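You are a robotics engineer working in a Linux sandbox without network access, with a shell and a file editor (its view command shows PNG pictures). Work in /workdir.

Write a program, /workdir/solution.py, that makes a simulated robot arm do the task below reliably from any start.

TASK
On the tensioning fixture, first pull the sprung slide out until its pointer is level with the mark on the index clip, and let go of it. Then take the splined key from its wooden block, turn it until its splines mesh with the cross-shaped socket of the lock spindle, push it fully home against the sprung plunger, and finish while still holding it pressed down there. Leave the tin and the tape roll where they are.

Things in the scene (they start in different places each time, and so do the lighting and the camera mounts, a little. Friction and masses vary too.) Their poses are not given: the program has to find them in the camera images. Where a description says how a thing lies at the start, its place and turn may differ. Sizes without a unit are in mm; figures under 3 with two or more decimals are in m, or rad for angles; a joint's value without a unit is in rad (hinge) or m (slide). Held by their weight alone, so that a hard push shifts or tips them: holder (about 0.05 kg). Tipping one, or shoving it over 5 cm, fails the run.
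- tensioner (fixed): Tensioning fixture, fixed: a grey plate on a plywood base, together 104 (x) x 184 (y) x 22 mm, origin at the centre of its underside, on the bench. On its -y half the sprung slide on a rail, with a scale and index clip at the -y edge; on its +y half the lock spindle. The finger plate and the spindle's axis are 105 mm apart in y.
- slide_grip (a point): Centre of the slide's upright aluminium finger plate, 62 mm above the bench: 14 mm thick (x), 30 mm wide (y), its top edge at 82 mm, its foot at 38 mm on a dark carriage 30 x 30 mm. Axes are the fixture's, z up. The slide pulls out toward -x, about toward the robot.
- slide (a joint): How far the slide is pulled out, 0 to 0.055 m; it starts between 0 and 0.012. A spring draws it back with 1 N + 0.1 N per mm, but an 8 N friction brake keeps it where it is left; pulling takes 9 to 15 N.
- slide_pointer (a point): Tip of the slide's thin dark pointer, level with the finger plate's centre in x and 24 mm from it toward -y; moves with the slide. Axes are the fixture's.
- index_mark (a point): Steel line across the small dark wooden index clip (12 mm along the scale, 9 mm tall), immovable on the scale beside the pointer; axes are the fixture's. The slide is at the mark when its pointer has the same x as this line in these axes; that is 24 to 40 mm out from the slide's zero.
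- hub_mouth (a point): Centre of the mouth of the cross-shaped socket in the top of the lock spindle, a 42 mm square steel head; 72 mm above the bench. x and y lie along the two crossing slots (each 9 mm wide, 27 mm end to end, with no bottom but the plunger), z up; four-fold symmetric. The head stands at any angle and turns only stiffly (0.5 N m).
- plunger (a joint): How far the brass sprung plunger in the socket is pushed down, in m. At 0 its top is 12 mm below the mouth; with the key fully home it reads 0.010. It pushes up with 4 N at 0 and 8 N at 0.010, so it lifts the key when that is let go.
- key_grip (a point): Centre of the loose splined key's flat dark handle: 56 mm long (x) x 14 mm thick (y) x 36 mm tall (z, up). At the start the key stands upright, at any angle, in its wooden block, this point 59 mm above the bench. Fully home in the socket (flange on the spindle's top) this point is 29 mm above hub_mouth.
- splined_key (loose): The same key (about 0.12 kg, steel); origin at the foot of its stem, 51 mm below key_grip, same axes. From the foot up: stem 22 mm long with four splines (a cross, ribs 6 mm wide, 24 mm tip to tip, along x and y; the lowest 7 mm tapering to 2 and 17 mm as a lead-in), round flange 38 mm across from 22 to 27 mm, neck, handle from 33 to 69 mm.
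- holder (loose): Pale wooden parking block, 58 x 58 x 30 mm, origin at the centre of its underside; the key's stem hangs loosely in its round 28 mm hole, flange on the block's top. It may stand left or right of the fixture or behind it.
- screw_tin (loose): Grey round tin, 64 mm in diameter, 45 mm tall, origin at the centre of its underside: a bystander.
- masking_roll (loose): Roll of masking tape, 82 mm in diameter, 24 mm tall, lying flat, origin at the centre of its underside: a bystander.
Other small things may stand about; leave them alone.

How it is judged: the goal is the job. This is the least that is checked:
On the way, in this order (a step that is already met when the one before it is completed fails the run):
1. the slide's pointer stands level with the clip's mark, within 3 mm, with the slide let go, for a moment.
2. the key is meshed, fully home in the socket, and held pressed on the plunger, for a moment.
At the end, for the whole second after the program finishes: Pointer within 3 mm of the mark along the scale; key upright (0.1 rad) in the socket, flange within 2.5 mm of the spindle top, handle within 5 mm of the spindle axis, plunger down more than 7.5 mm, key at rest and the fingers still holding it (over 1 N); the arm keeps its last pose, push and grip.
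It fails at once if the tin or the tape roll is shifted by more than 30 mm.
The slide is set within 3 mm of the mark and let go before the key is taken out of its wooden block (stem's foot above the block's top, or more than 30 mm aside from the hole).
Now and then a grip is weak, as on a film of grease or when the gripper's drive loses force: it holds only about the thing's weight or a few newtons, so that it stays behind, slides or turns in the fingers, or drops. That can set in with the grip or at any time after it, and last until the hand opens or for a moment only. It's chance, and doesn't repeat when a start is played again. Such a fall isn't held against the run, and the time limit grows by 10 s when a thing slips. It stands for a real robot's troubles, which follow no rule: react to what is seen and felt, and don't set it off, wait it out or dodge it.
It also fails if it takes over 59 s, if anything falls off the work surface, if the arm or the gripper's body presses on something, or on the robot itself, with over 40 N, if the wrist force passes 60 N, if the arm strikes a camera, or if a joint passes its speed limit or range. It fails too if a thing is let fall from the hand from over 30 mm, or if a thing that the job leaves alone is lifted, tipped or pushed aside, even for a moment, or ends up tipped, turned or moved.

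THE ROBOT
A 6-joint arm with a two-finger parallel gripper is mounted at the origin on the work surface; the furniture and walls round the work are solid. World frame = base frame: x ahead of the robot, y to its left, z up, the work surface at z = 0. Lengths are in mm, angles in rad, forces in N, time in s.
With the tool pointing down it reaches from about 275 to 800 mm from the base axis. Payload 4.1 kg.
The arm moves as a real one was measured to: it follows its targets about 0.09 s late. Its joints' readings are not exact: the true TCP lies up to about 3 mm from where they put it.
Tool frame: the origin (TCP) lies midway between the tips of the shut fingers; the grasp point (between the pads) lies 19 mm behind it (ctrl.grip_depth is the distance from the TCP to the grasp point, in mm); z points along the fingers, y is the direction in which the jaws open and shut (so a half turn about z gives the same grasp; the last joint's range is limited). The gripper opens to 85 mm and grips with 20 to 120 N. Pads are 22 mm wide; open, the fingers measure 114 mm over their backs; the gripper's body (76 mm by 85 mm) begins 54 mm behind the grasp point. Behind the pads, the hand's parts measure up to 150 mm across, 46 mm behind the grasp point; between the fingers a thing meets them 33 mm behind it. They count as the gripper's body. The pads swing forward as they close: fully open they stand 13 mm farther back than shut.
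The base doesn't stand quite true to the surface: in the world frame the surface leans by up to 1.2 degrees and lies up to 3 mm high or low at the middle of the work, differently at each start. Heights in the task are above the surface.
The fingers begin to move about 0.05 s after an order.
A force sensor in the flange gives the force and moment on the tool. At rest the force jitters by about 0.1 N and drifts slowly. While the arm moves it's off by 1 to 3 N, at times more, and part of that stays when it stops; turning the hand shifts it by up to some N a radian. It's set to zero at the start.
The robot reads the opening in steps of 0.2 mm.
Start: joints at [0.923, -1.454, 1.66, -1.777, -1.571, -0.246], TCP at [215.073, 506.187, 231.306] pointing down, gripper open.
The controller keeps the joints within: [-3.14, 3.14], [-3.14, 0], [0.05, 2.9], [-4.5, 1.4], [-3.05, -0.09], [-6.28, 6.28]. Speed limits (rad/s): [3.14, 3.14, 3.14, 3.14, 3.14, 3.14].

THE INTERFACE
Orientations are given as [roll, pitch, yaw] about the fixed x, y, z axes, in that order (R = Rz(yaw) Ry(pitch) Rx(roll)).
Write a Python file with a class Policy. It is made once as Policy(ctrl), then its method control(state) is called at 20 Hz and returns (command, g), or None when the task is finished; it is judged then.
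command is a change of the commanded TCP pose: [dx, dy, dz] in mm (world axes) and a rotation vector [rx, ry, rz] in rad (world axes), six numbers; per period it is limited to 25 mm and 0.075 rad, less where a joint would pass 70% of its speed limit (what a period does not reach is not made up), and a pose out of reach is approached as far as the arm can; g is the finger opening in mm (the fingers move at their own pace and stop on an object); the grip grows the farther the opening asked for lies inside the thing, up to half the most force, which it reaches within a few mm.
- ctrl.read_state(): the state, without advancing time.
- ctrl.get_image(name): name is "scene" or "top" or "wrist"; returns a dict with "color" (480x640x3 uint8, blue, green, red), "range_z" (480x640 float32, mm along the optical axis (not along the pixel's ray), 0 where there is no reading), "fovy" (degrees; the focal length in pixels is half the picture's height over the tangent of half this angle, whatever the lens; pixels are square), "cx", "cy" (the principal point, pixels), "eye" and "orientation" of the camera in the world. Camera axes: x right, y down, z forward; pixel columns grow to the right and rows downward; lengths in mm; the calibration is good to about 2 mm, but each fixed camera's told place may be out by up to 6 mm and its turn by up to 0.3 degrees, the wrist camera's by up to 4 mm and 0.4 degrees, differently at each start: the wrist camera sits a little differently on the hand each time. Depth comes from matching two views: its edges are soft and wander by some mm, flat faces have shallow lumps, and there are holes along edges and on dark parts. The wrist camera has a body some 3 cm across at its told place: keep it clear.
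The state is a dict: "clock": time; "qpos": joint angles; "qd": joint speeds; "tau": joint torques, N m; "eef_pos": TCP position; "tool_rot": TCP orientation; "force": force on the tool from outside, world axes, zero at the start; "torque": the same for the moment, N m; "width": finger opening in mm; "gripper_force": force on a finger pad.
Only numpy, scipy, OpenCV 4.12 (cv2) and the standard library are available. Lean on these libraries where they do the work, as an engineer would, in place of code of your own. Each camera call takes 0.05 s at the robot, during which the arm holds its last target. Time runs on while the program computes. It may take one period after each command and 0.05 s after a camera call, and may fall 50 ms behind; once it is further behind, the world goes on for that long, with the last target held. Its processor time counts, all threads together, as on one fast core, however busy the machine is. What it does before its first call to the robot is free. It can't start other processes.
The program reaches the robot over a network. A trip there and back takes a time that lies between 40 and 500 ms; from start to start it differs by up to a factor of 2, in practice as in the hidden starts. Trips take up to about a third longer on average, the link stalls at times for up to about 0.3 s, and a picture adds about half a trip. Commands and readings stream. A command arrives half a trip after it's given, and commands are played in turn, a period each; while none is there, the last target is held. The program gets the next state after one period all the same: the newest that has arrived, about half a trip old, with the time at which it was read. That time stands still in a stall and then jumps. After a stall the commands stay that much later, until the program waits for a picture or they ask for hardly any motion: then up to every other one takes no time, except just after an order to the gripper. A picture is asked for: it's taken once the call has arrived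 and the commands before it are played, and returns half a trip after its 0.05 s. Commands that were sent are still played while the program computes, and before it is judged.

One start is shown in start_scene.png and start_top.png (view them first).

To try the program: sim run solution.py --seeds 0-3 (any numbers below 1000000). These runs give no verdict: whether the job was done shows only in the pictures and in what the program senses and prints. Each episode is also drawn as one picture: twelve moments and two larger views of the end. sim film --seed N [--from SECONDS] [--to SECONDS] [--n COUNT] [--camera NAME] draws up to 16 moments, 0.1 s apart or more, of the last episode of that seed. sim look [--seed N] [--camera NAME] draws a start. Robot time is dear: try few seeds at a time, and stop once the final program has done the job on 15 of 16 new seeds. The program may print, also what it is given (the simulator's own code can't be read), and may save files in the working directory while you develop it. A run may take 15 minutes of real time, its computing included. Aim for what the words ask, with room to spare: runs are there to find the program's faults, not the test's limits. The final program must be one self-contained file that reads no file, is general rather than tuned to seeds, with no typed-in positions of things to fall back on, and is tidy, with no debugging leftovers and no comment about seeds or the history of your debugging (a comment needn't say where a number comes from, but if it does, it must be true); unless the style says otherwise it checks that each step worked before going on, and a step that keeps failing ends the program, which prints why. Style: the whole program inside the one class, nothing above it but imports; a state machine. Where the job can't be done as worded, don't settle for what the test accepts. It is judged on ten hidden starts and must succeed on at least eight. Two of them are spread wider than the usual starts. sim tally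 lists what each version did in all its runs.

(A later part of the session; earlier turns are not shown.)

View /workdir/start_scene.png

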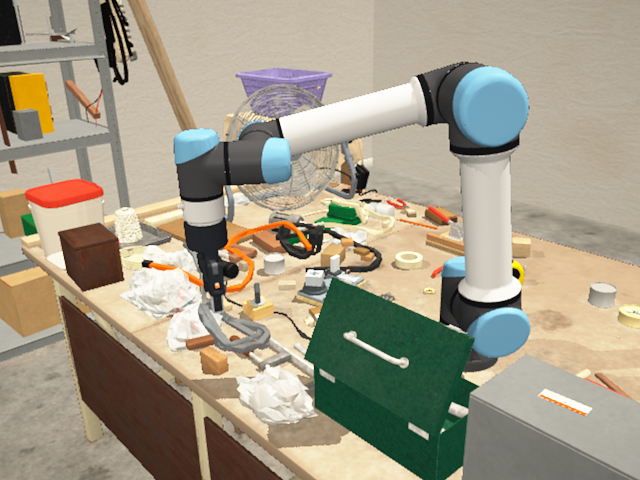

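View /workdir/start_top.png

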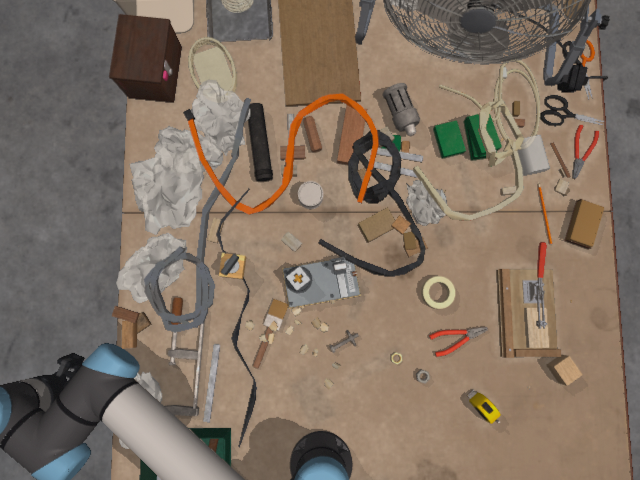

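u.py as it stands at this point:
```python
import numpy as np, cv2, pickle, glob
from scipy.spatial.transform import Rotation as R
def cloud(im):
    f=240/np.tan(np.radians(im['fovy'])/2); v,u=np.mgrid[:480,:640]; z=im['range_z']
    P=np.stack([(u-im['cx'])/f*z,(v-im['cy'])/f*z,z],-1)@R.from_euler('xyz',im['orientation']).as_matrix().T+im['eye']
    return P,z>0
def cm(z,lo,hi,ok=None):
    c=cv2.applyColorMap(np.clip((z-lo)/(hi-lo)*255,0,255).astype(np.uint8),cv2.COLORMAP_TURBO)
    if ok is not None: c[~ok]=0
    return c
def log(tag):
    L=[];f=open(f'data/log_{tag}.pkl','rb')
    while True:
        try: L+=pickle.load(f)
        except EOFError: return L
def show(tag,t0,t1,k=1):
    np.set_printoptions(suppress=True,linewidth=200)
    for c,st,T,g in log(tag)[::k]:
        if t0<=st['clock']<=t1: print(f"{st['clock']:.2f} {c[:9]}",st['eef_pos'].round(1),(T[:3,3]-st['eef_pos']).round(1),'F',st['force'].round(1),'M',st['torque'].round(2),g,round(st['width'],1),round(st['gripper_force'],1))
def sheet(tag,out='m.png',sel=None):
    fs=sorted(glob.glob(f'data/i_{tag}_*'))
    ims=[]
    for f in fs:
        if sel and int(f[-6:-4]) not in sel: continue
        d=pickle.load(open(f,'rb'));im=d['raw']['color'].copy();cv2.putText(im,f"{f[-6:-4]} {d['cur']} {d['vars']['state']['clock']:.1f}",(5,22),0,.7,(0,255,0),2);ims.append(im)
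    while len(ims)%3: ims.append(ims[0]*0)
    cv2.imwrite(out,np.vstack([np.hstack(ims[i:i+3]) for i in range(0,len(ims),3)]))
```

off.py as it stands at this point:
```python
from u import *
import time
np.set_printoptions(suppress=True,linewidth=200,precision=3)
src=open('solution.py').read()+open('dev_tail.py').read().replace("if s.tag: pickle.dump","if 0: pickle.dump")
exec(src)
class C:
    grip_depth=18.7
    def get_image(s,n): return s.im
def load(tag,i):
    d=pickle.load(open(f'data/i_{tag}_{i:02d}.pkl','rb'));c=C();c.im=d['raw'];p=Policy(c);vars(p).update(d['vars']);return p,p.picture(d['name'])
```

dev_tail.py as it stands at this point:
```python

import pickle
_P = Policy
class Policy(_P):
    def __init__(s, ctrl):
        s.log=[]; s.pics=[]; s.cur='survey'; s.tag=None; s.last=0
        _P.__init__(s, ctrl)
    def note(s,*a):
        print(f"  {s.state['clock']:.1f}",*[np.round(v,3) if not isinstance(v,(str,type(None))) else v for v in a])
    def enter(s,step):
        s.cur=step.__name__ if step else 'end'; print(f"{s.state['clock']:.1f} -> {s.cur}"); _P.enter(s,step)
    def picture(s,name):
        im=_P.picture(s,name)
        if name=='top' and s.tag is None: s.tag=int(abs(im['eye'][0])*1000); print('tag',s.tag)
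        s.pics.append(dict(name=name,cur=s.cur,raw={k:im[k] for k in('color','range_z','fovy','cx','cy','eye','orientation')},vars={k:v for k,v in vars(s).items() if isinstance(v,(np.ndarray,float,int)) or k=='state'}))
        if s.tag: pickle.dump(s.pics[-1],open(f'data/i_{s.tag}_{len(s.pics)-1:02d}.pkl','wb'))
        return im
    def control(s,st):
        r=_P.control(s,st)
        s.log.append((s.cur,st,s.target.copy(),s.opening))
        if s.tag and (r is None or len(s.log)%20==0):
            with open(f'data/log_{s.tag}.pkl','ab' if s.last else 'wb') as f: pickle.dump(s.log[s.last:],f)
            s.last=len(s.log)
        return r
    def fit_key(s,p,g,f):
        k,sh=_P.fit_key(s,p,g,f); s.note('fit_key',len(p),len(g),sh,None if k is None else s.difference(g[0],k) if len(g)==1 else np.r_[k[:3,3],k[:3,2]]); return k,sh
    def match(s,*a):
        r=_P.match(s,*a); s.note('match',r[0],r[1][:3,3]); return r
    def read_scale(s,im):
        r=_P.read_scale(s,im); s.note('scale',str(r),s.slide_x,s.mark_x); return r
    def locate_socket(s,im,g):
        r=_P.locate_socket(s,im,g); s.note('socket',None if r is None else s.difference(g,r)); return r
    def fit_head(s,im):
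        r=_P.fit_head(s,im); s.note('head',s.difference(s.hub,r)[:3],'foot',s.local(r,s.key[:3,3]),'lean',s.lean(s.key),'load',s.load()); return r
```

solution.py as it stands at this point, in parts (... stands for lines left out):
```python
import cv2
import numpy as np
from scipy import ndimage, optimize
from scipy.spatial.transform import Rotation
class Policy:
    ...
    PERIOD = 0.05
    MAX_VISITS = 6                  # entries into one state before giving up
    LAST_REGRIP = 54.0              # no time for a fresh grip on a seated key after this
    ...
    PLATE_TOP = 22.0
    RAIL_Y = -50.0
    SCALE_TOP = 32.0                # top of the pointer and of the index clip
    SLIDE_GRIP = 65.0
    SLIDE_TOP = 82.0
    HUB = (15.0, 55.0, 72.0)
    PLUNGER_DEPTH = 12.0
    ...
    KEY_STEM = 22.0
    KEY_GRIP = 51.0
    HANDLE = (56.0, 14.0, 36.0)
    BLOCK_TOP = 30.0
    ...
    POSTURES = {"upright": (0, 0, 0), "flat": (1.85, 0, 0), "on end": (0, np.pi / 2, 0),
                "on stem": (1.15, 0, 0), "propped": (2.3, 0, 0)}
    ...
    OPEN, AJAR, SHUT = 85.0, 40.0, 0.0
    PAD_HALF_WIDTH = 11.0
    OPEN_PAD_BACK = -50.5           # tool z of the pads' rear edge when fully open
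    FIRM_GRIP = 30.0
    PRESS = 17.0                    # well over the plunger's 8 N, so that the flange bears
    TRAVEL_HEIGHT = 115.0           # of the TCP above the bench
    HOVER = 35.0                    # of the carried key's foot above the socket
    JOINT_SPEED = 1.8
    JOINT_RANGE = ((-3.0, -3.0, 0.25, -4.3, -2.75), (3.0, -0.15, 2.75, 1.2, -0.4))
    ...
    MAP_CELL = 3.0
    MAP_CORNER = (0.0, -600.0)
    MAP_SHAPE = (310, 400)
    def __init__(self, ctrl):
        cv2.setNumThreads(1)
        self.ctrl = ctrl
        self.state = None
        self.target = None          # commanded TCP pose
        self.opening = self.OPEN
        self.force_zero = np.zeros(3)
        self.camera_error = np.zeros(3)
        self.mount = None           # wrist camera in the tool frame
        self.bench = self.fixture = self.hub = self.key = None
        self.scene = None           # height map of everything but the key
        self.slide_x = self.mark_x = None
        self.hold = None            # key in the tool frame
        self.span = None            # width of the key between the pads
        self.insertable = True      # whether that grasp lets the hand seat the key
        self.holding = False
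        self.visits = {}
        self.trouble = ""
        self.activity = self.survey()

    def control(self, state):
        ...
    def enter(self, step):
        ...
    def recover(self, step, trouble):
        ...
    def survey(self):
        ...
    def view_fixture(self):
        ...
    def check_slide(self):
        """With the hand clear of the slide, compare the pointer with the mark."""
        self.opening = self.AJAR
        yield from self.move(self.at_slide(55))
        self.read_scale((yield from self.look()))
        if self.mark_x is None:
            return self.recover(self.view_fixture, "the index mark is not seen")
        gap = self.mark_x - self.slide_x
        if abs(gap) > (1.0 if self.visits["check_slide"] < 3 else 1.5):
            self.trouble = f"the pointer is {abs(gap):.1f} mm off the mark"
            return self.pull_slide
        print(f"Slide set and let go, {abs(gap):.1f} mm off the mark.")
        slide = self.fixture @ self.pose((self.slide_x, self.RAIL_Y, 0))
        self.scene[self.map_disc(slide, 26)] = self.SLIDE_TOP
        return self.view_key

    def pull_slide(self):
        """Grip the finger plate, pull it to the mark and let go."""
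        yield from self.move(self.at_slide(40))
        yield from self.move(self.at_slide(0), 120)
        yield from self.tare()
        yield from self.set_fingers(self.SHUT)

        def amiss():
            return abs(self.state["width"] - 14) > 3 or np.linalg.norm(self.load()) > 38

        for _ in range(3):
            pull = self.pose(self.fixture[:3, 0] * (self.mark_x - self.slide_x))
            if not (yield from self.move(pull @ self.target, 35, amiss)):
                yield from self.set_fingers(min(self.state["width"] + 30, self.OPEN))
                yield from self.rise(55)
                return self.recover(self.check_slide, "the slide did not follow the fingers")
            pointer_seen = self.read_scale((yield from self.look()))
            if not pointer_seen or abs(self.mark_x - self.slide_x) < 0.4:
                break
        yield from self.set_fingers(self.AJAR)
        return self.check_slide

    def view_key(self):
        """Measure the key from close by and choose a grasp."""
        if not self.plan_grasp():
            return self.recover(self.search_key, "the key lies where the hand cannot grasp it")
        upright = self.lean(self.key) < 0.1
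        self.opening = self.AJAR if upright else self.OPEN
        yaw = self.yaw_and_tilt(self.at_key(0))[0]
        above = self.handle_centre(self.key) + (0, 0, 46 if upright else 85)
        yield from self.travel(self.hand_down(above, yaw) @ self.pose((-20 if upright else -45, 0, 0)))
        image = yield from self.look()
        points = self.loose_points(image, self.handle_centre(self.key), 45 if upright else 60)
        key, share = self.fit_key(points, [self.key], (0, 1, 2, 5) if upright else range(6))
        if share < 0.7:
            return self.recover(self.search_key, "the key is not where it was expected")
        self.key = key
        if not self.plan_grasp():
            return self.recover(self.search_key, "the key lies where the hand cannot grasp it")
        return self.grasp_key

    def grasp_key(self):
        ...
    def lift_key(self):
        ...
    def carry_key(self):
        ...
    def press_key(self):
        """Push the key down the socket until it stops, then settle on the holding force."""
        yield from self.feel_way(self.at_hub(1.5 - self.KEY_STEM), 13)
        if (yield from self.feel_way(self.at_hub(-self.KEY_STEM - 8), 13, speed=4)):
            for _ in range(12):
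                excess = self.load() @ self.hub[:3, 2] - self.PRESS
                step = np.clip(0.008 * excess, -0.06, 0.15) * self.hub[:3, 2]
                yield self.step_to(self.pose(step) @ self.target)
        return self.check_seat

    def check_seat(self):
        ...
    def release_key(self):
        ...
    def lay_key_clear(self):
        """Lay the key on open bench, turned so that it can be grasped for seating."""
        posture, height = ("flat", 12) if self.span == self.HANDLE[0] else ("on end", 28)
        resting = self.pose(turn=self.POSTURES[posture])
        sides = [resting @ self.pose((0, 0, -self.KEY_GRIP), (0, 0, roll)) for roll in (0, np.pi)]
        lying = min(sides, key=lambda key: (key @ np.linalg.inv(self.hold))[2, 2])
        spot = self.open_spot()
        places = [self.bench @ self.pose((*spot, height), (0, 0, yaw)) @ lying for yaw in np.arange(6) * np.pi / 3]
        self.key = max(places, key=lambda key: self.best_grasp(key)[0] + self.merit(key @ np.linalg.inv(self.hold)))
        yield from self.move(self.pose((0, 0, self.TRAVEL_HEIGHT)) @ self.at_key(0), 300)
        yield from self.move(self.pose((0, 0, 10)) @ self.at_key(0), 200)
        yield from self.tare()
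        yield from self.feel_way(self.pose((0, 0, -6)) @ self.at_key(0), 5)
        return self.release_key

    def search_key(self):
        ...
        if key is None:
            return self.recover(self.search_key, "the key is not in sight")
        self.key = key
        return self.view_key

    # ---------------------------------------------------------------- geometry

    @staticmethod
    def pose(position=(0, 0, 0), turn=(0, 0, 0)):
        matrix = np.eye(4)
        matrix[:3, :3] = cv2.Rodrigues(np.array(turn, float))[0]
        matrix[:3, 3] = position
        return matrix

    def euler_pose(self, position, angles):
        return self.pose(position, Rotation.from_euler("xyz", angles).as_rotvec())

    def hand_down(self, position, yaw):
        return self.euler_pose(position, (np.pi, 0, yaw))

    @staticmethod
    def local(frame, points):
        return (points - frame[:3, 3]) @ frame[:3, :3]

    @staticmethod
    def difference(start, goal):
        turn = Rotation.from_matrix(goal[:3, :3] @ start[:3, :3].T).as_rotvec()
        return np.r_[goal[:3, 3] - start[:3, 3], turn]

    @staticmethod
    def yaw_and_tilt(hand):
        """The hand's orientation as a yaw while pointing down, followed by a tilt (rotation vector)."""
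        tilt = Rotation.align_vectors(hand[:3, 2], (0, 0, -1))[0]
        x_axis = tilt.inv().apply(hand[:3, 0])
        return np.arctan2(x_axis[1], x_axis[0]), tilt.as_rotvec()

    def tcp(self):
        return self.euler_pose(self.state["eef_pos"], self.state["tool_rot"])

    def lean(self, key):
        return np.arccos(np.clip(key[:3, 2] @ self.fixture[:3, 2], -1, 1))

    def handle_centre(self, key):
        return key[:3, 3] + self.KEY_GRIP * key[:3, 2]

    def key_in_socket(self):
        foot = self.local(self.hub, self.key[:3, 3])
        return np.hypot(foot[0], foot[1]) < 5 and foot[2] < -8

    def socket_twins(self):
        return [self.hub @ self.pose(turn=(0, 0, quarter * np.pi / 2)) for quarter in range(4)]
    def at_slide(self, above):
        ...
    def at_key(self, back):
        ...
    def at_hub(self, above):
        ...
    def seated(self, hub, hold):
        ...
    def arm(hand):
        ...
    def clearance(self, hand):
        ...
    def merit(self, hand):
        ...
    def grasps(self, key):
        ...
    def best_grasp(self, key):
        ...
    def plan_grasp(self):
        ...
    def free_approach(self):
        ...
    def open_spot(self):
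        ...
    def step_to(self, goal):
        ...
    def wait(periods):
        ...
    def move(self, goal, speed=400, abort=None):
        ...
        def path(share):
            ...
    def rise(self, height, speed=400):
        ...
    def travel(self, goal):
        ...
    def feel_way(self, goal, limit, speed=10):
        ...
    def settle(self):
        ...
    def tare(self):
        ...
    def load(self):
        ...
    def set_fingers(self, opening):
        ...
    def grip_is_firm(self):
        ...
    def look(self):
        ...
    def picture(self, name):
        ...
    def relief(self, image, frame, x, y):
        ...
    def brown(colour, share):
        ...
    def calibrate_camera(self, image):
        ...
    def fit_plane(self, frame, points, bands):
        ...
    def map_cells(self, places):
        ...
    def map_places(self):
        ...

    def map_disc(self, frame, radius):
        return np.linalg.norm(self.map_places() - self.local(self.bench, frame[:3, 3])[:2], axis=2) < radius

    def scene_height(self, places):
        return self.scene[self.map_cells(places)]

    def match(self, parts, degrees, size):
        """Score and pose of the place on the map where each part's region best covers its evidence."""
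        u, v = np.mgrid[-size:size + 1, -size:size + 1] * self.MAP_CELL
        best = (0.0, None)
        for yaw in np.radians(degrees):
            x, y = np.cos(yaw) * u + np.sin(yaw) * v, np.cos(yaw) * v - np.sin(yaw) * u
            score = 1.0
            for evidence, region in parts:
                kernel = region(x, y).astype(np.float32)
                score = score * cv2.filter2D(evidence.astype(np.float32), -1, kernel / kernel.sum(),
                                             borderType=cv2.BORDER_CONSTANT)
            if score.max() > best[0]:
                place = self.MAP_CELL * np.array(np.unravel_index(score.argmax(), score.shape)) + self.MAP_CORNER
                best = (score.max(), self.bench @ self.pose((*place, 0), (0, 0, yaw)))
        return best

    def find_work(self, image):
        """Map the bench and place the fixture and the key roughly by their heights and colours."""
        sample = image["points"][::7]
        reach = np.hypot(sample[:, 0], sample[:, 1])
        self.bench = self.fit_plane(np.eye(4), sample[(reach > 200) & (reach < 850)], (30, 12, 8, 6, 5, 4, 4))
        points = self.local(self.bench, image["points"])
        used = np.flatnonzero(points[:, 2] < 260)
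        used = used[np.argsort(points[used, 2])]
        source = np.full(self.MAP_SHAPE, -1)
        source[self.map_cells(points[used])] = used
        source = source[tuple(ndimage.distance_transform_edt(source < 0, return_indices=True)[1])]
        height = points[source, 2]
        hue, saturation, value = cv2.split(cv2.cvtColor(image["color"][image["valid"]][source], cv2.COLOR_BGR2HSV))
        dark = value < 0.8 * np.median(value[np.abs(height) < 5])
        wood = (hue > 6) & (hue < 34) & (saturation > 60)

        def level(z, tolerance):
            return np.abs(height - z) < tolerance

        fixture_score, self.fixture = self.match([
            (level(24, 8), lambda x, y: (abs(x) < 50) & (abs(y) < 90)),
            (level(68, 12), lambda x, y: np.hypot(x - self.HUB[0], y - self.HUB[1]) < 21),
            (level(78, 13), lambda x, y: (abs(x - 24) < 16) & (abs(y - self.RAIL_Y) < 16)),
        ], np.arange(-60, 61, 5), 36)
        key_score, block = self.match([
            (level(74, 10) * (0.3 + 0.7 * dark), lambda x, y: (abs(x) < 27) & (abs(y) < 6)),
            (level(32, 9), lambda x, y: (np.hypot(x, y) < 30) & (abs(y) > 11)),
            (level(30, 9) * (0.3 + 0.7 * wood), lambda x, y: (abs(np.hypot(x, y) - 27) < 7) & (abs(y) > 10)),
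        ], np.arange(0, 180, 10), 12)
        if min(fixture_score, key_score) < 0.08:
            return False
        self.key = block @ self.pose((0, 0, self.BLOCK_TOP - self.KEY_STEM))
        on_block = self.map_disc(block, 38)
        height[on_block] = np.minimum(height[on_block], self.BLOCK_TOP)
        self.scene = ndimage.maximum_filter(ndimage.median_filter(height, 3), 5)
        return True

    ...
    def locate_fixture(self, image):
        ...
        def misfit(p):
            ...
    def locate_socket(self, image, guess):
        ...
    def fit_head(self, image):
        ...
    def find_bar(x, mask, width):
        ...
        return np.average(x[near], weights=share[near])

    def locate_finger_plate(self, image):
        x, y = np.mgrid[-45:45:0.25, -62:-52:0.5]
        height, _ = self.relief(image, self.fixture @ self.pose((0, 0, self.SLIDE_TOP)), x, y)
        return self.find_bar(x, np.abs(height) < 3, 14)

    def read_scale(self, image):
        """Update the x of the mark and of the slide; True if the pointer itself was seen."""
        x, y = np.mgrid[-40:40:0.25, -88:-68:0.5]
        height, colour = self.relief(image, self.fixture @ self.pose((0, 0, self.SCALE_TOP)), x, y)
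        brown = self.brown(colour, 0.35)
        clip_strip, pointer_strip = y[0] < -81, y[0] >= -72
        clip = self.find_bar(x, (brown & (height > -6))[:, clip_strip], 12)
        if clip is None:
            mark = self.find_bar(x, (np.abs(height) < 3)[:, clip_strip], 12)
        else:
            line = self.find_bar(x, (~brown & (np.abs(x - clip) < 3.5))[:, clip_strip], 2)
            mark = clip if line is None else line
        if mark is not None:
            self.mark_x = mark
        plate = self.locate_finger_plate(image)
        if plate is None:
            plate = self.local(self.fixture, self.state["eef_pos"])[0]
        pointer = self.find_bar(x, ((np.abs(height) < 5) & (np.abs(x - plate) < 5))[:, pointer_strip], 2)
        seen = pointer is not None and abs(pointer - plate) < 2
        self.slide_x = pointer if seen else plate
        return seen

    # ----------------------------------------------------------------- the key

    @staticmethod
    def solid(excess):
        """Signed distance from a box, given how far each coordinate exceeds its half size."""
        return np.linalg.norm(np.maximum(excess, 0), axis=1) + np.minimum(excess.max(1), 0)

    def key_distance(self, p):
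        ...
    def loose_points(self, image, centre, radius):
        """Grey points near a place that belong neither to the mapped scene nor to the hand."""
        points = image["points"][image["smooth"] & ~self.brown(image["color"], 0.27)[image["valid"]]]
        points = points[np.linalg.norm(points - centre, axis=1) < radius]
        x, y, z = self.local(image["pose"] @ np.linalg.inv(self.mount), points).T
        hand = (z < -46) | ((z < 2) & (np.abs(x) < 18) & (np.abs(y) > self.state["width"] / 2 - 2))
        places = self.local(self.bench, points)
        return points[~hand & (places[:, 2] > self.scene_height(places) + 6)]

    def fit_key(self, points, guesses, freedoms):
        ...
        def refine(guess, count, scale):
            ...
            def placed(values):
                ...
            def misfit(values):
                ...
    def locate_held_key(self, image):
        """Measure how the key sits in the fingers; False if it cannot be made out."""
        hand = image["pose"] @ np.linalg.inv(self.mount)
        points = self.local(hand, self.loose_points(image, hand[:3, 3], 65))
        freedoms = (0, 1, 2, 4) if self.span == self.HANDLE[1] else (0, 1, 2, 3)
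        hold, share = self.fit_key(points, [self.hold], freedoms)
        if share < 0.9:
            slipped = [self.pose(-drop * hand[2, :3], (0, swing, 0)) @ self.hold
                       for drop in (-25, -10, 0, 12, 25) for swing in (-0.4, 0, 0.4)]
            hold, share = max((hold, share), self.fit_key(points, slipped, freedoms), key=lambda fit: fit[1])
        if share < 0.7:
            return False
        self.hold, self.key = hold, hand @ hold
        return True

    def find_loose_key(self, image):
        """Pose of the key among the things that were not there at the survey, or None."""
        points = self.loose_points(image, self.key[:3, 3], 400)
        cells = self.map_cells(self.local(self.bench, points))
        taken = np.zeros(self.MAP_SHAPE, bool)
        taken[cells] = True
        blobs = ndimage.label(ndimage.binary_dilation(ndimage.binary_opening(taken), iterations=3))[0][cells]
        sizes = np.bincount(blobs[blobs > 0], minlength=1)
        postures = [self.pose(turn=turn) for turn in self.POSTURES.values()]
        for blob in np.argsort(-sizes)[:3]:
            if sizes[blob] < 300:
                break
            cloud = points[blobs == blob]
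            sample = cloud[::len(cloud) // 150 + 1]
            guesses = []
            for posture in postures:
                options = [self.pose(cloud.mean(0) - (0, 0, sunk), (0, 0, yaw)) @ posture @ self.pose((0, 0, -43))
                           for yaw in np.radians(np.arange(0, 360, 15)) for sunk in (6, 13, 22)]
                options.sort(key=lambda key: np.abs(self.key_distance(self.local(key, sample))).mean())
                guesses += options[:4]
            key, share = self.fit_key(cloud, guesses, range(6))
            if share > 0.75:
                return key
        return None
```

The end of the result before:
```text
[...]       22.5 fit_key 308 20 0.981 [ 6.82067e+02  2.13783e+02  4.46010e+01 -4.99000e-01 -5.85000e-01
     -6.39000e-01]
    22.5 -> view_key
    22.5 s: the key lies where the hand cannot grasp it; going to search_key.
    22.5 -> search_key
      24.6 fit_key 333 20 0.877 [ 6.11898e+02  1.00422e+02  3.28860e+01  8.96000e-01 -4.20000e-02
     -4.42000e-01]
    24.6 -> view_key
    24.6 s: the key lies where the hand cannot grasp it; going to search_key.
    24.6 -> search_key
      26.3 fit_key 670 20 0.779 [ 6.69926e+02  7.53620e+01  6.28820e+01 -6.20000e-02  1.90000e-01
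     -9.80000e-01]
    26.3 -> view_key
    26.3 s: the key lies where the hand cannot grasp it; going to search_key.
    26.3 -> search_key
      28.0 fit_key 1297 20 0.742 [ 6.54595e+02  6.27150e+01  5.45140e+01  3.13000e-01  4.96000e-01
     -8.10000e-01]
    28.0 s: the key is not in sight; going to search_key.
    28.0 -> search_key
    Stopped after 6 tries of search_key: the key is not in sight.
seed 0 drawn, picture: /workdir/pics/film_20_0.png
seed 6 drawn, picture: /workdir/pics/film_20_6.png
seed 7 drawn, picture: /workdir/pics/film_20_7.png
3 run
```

```bash
cd /workdir; python3 -c "
from u import *
sheet(385435,sel=range(9,15));sheet(397675,'m2.png',sel=range(10,16))
for tag in (397675,401389):
  L=log(tag);F=np.array([np.linalg.norm(l[1]['force']) for l in L]);t=L[F.argmax()][1]['clock'];show(tag,t-.6,t+.6,3);print()"
```

View /workdir/m.png

View /workdir/m2.png

```text
32.66 lay_key_c [ 325.  -181.1    4.8] [ 0.1 -0.1 -2. ] F [-4.9 -9.4  0.5] M [ 0.   -0.42 -0.01] 0.0 54.6 63.4
32.80 lay_key_c [ 325.  -181.1    3.9] [ 0.1 -0.1 -2. ] F [-5.4 -8.9  1.4] M [ 0.02 -0.34 -0.03] 0.0 54.6 63.4
32.95 release_k [ 325.2 -181.5    3.3] [-0.2  0.3 -1.4] F [-7.6 -4.5 22. ] M [ 0.28  1.97 -0.48] 0.0 54.6 65.4
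33.09 release_k [ 325.4 -181.9    3.1] [-0.4  0.7 -1.2] F [-9.7 -1.1 39. ] M [ 0.42  3.89 -0.79] 0.0 54.6 67.2
33.25 release_k [ 325.5 -182.     3. ] [-0.5  0.8 -1.2] F [-10.3  -0.7  39.5] M [ 0.46  4.06 -0.86] 70.0 54.6 67.2
33.40 release_k [ 325.1 -181.2    2. ] [-0.1  0.  -0.1] F [-5.  -8.4  2.5] M [-0.03 -0.29 -0.02] 70.0 69.2 0.0
33.56 release_k [ 325.  -181.2    1.9] [-0. -0. -0.] F [-4.9 -8.8  2.5] M [-0.03 -0.32 -0.01] 70.0 70.0 0.0
33.70 release_k [ 325.  -181.2    1.9] [1.1 0.6 3.5] F [-4.9 -8.6  2.6] M [-0.03 -0.29 -0.01] 70.0 70.0 0.0

33.93 lay_key_c [449.9  29.    4.9] [ 0.1 -0.  -2. ] F [-1.8  0.   0.7] M [-0.1  -0.02 -0.04] 0.0 54.7 63.2
34.08 lay_key_c [449.9  29.    3.7] [ 0.1 -0.  -2. ] F [-1.6  0.4  0.2] M [-0.06 -0.03 -0.02] 0.0 54.7 63.2
34.23 release_k [450.3  28.9   2.6] [-0.3  0.1 -1.5] F [-4.5  0.6 16.3] M [0.35 0.94 0.04] 0.0 54.7 65.0
34.39 release_k [451.   28.8   2.4] [-1.1  0.2 -1.2] F [-6.8  1.7 29.4] M [0.7  1.71 0.05] 70.0 54.7 66.5
34.52 release_k [451.   28.8   2.4] [-1.1  0.2 -1.2] F [-6.9  1.4 29.1] M [0.7  1.72 0.07] 70.0 54.7 66.6
34.69 release_k [450.   29.    1.3] [-0.   0.  -0.1] F [-1.3  0.8  0.4] M [-0.02  0.01 -0.01] 70.0 69.9 0.0
34.83 release_k [449.9  29.    1.2] [ 0. -0.  0.] F [-1.5  0.9  0.2] M [-0.04  0.02 -0.02] 70.0 70.0 0.0
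34.99 release_k [449.9  29.    1.2] [ 0.1 -0.3  8.1] F [-1.6  1.   0.4] M [-0.03  0.02 -0.01] 70.0 70.0 0.0
```

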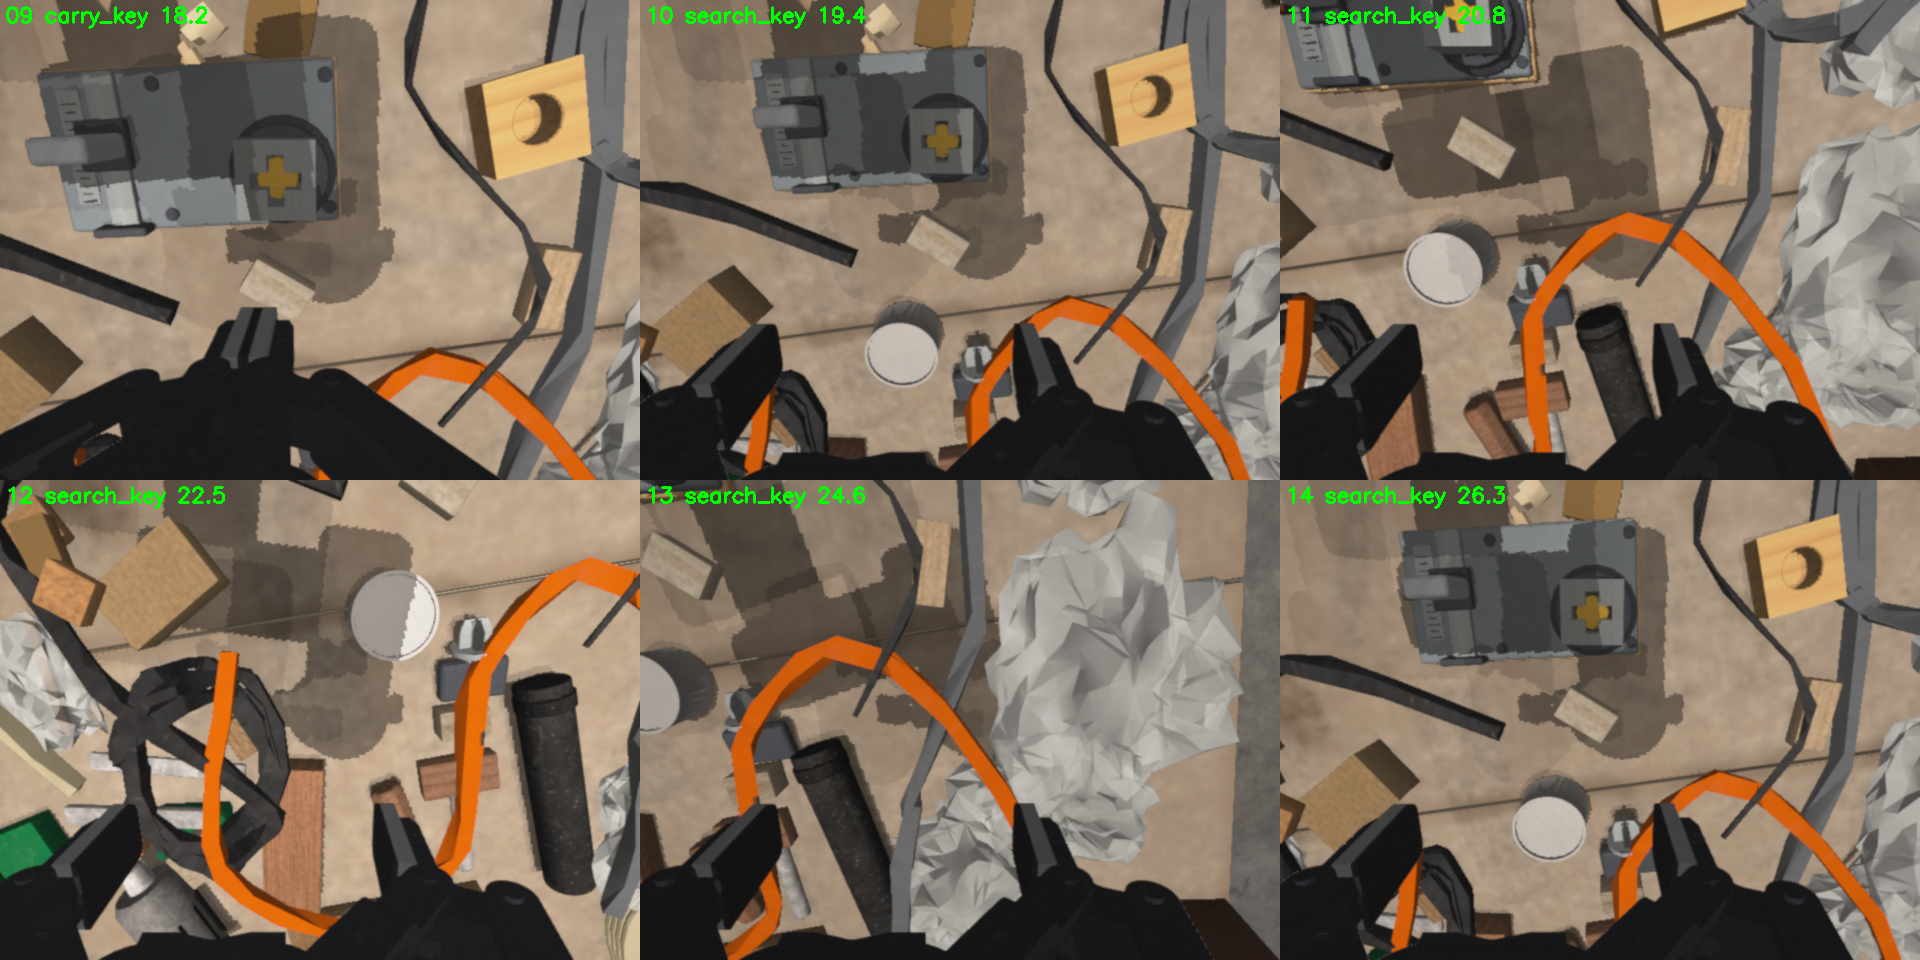

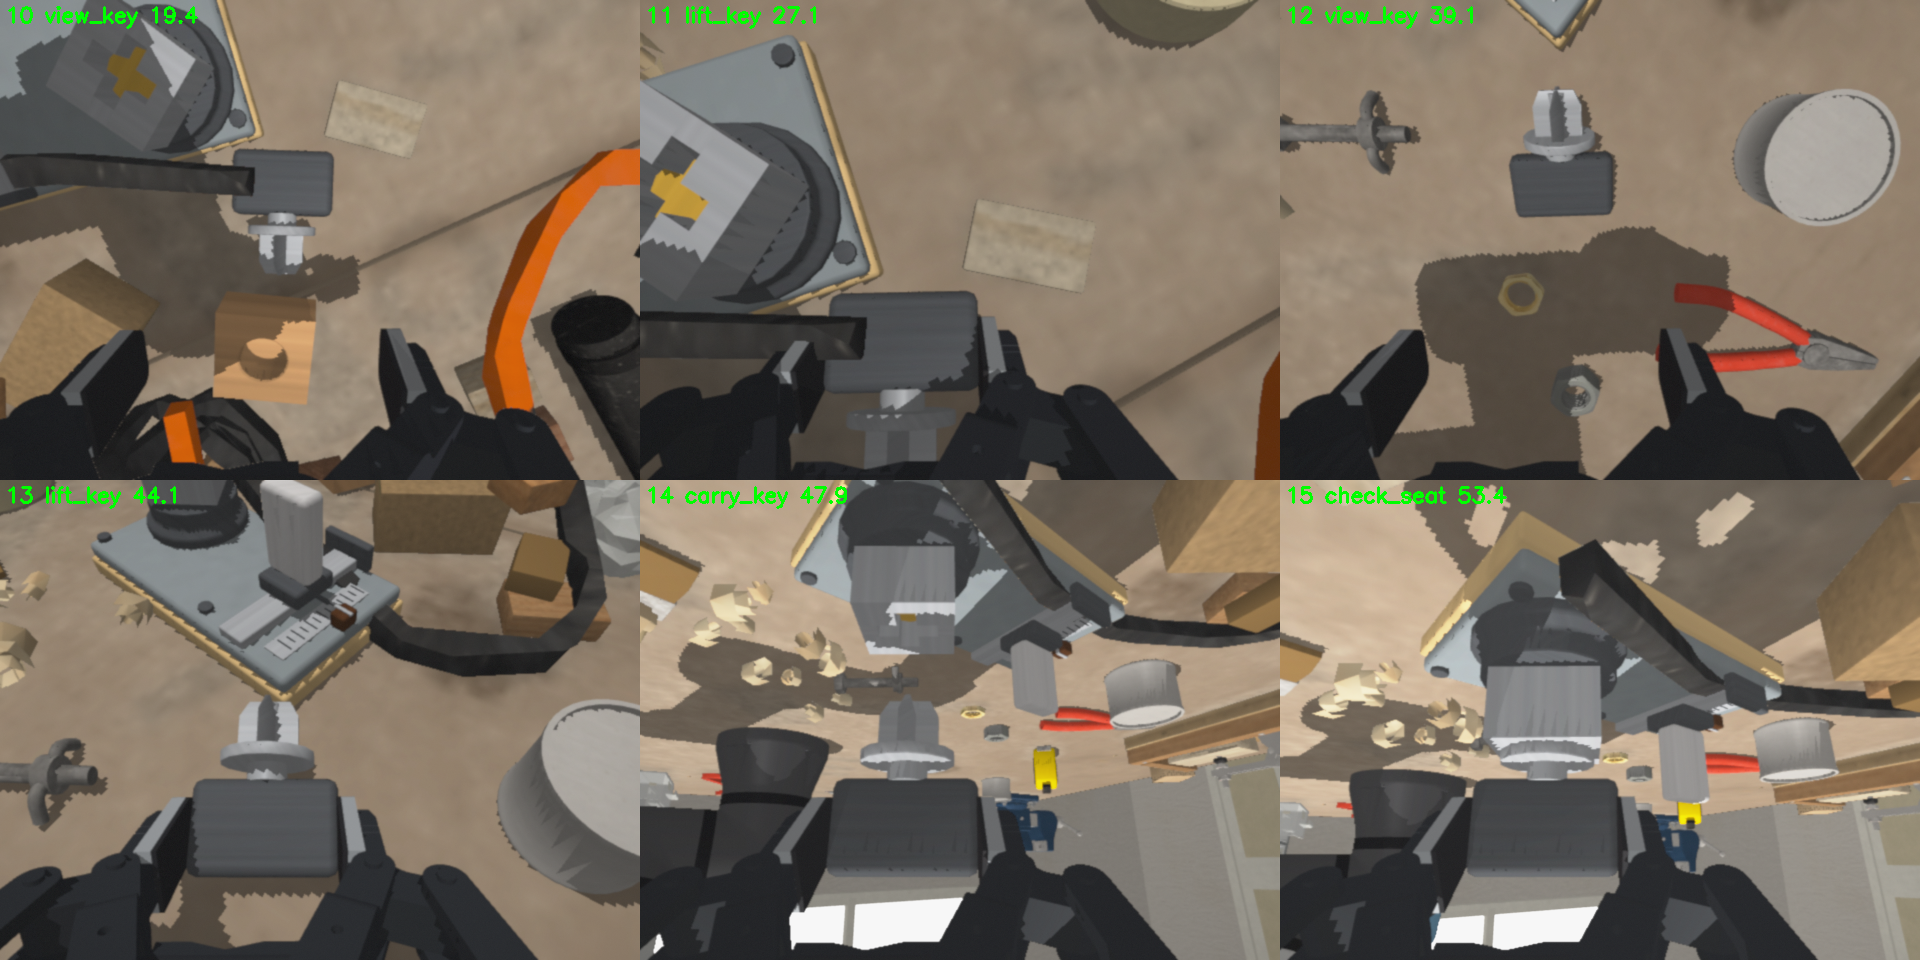

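```bash
cd /workdir; python3 - <<'E'
s=open('solution.py').read()
def rep(a,b):
    global s
    assert s.count(a)==1,(s.count(a),a)
    s=s.replace(a,b)
def between(a,b,new):
    global s
    i=s.index(a);j=s.index(b,i);s=s[:i]+new+s[j:]
rep('''        self.slide_x = self.mark_x = None
''','''        self.grey_scene = None      # the same without what colour alone tells from the key
        self.slide_x = self.mark_x = None
''')
between('        self.read_scale((yield from self.look()))\n        if self.mark_x','        gap = self.mark_x - self.slide_x','''        mark, pointer, plate = self.read_scale((yield from self.look()))
        if mark is None or plate is None:
            return self.recover(self.view_fixture, "the index mark or the slide is not seen")
        self.mark_x, self.slide_x = mark, plate if pointer is None else pointer
''')
rep('''        slide = self.fixture @ self.pose((self.slide_x, self.RAIL_Y, 0))
        self.scene[self.map_disc(slide, 26)] = self.SLIDE_TOP
''','''        slide = self.map_disc(self.fixture @ self.pose((self.slide_x, self.RAIL_Y, 0)), 26)
        self.scene[slide] = self.grey_scene[slide] = self.SLIDE_TOP
''')
between('            pointer_seen = self.read_scale','        yield from self.set_fingers(self.AJAR)','''            mark, pointer, _ = self.read_scale((yield from self.look()))
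            if mark is None or pointer is None:
                self.slide_x = self.mark_x
                break
            self.mark_x, self.slide_x = mark, pointer
            if abs(mark - pointer) < 0.4:
                break
''')
between('    def read_scale','    # ----------------------------------------------------------------- the key','''    @staticmethod
    def find_mark(x, wood, bare):
        """The line's place: wood lies to both sides of it and bare plate beyond. Covered parts do not vote."""
        x, wood, bare = x[:, 0], wood.mean(1), bare.mean(1)
        cell = x[1] - x[0]
        away = np.abs(x[:, None] - x)
        votes = np.where((away > 1.2) & (away < 6), 2, 0) @ wood - (away < 6) @ bare
        votes = ndimage.gaussian_filter1d(votes * cell, 0.5 / cell)
        return x[votes.argmax()] if votes.max() > 2 else None

    def read_scale(self, image):
        """The x in the fixture's frame of the mark, the pointer and the finger plate; None for any not seen."""
        x, y = np.mgrid[-40:40:0.125, -88:-68:0.5]
        height, colour = self.relief(image, self.fixture @ self.pose((0, 0, self.SCALE_TOP)), x, y)
        level = np.abs(height) < 5
        clip_strip, pointer_strip = y[0] < -81, y[0] >= -72
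        mark = self.find_mark(x, (self.brown(colour, 0.35) & level)[:, clip_strip], height[:, clip_strip] < -5)
        if mark is None:
            mark = self.find_bar(x, level[:, clip_strip], 12)
        plate = self.locate_finger_plate(image)
        if plate is None:
            return mark, None, None
        pointer = self.find_bar(x, (level & (np.abs(x - plate) < 5))[:, pointer_strip], 2)
        return mark, pointer if pointer is not None and abs(pointer - plate) < 2 else None, plate

''')
rep('''        if share < 0.7:
            return self.recover(self.search_key, "the key is not where it was expected")
        self.key = key
''','''        if share < 0.7 and not (upright and share * len(points) > 1800):
            return self.recover(self.search_key, "the key is not where it was expected")
        self.key = key
        self.mask_out(points[self.key_distance(self.local(key, points)) > 7])
''')
rep('''        if share < 0.7:
            return False
        self.hold''','''        if share < 0.7 and share * len(points) < 4000:
            return False
        self.hold''')
rep('''    def match(self''','''    def mask_out(self, points):
        """Note grey things beside the key, so that they are not taken for part of it."""
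        places = self.local(self.bench, points)
        np.maximum.at(self.grey_scene, self.map_cells(places), places[:, 2])

    def match(self''')
rep('''        hue, saturation, value = cv2.split(cv2.cvtColor(image["color"][image["valid"]][source], cv2.COLOR_BGR2HSV))
''','''        colour = image["color"][image["valid"]][source]
        hue, saturation, value = cv2.split(cv2.cvtColor(colour, cv2.COLOR_BGR2HSV))
''')
rep('''        self.scene = ndimage.maximum_filter(ndimage.median_filter(height, 3), 5)
''','''        coloured = ndimage.binary_dilation(self.brown(colour, 0.45), iterations=2) & self.brown(colour, 0.2)
        grey = np.where(coloured & ~self.map_disc(block, 45), 0, height)
        self.scene, self.grey_scene = (ndimage.maximum_filter(ndimage.median_filter(h, 3), 5) for h in (height, grey))
''')
rep("return points[~hand & (places[:, 2] > self.scene_height(places) + 6)]","return points[~hand & (places[:, 2] > self.grey_scene[self.map_cells(places)] + 6)]")
rep('''        yield from self.move(self.pose((0, 0, 10)) @ self.at_key(0), 200)
        yield from self.tare()
        yield from self.feel_way(self.pose((0, 0, -6)) @ self.at_key(0), 5)
''','''        yield from self.move(self.pose((0, 0, 6)) @ self.at_key(0), 200)
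        yield from self.tare()
        yield from self.feel_way(self.at_key(0), 4, speed=4)
''')
rep("self.at_hub(1.5 - self.KEY_STEM), 13)","self.at_hub(1.5 - self.KEY_STEM), 10)")
rep("sizes[blob] < 300","sizes[blob] < 600")
rep("if share > 0.75:","if share > 0.8:")
open('solution.py','w').write(s)
s=open('dev_tail.py').read()
rep("s.note('scale',str(r),s.slide_x,s.mark_x)","s.note('scale',*r)")
open('dev_tail.py','w').write(s)
E
python3 -c "
from off import *
for tag in (370774,415298,374105,397675,419759,401389,385435):
  print(tag)
  for i in (3,4,5,6,9)+((13,) if tag==397675 else ()):
    p,im=load(tag,i);p.read_scale(im)
q,im=load(385435,1);q.find_work(im)
for i in range(10,15):
  p,im=load(385435,i);p.grey_scene=np.where(p.scene==82,82,q.grey_scene);k=p.find_loose_key(im)
  if k is not None: p.key=k;print(p.plan_grasp(),p.insertable)
print('runner-up')
for fn in sorted(glob.glob('data/p0*')):
    d=pickle.load(open(fn,'rb'));p.ctrl.im=d['top'];im=p.picture('top');p.note=lambda *a:None;p.find_work(im);del p.note
    for f in (p.key,p.fixture@p.pose(p.HUB)): im['points'][np.linalg.norm(im['points'][:,:2]-f[:2,3],axis=1)<45,2]=0
    p.find_work(im)
"
```

```text
370774
  5.9 scale -10.0 19.17 19.149
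  9.2 scale -10.75 None None
  9.8 scale -10.875 None None
  11.3 scale -10.375 -10.421 -10.582
  18.6 scale -9.0 None -8.18
415298
  6.2 scale -2.125 17.678 17.175
  9.1 scale -2.625 None None
  9.6 scale -2.625 None None
  11.2 scale -2.5 -2.381 -2.945
  17.7 scale -3.25 -3.719 -3.669
374105
  6.2 scale -10.125 28.199 27.6
  9.9 scale -10.75 None None
  10.5 scale -10.75 None None
  12.0 scale -10.625 -9.898 -10.763
  18.4 scale -9.625 None -8.827
397675
  6.1 scale 0.875 21.394 20.9
  8.9 scale 0.125 None None
  9.4 scale 0.125 None None
  10.8 scale 0.75 0.695 0.243
  17.3 scale None None None
  44.1 scale -2.5 None -4.606
419759
  5.7 scale -6.625 21.578 20.944
  8.9 scale -7.375 None None
  9.4 scale -7.375 None None
  11.0 scale -6.875 -7.14 -7.631
  17.7 scale None None None
401389
  5.9 scale 3.375 19.615 18.868
  8.5 scale 2.75 None None
  9.0 scale 2.75 None None
  10.5 scale 3.125 3.803 2.763
  18.9 scale None None 5.052
385435
  6.0 scale -7.0 18.7 17.75
  9.2 scale -7.5 -6.489 -6.128
  9.7 scale -7.5 None None
  11.1 scale -7.375 -7.061 -7.66
  18.2 scale None None -5.769
  0.0 match 0.267 [440.947  38.936   0.552]
  0.0 match 0.591 [452.917 251.901   4.498]
  19.4 fit_key 1481 20 0.911 [644.441  92.348  31.205   0.968  -0.005  -0.25 ]
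True False
  20.8 fit_key 1997 20 0.874 [645.182  91.841  30.504   0.969  -0.003  -0.247]
True False
  22.5 fit_key 2266 20 0.893 [643.612  90.55   30.641   0.97   -0.006  -0.244]
True False
  24.6 fit_key 2198 20 0.687 [650.618  98.437  37.804   0.984  -0.087  -0.153]
  26.3 fit_key 1200 20 0.569 [710.351  63.501  25.835  -0.734   0.616   0.287]
runner-up
  26.3 match 0.086 [371.93  413.991  -5.381]
  26.3 match 0.053 [494.911 362.988  -3.279]
  26.3 match 0.065 [372.006 416.939   1.875]
  26.3 match 0.104 [ 317.991 -533.91   -15.005]
  26.3 match 0.098 [368.979 419.93    8.73 ]
  26.3 match 0.061 [ 827.995 -126.016    2.04 ]
  26.3 match 0.108 [365.912 419.89    5.816]
  26.3 match 0.079 [ 713.945 -129.069    1.075]
  26.3 match 0.096 [378.004 425.973  12.511]
  26.3 match 0.058 [ 821.997 -125.981    4.915]
  26.3 match 0.098 [365.975 414.003   7.064]
  26.3 match 0.08 [ 410.963 -533.996    5.195]
  26.3 match 0.095 [371.954 419.992  -1.981]
  26.3 match 0.084 [ 389.97  -534.005    0.266]
  26.3 match 0.087 [107.992 462.001   9.276]
  26.3 match 0.089 [ 704.882 -125.985   -2.901]
```

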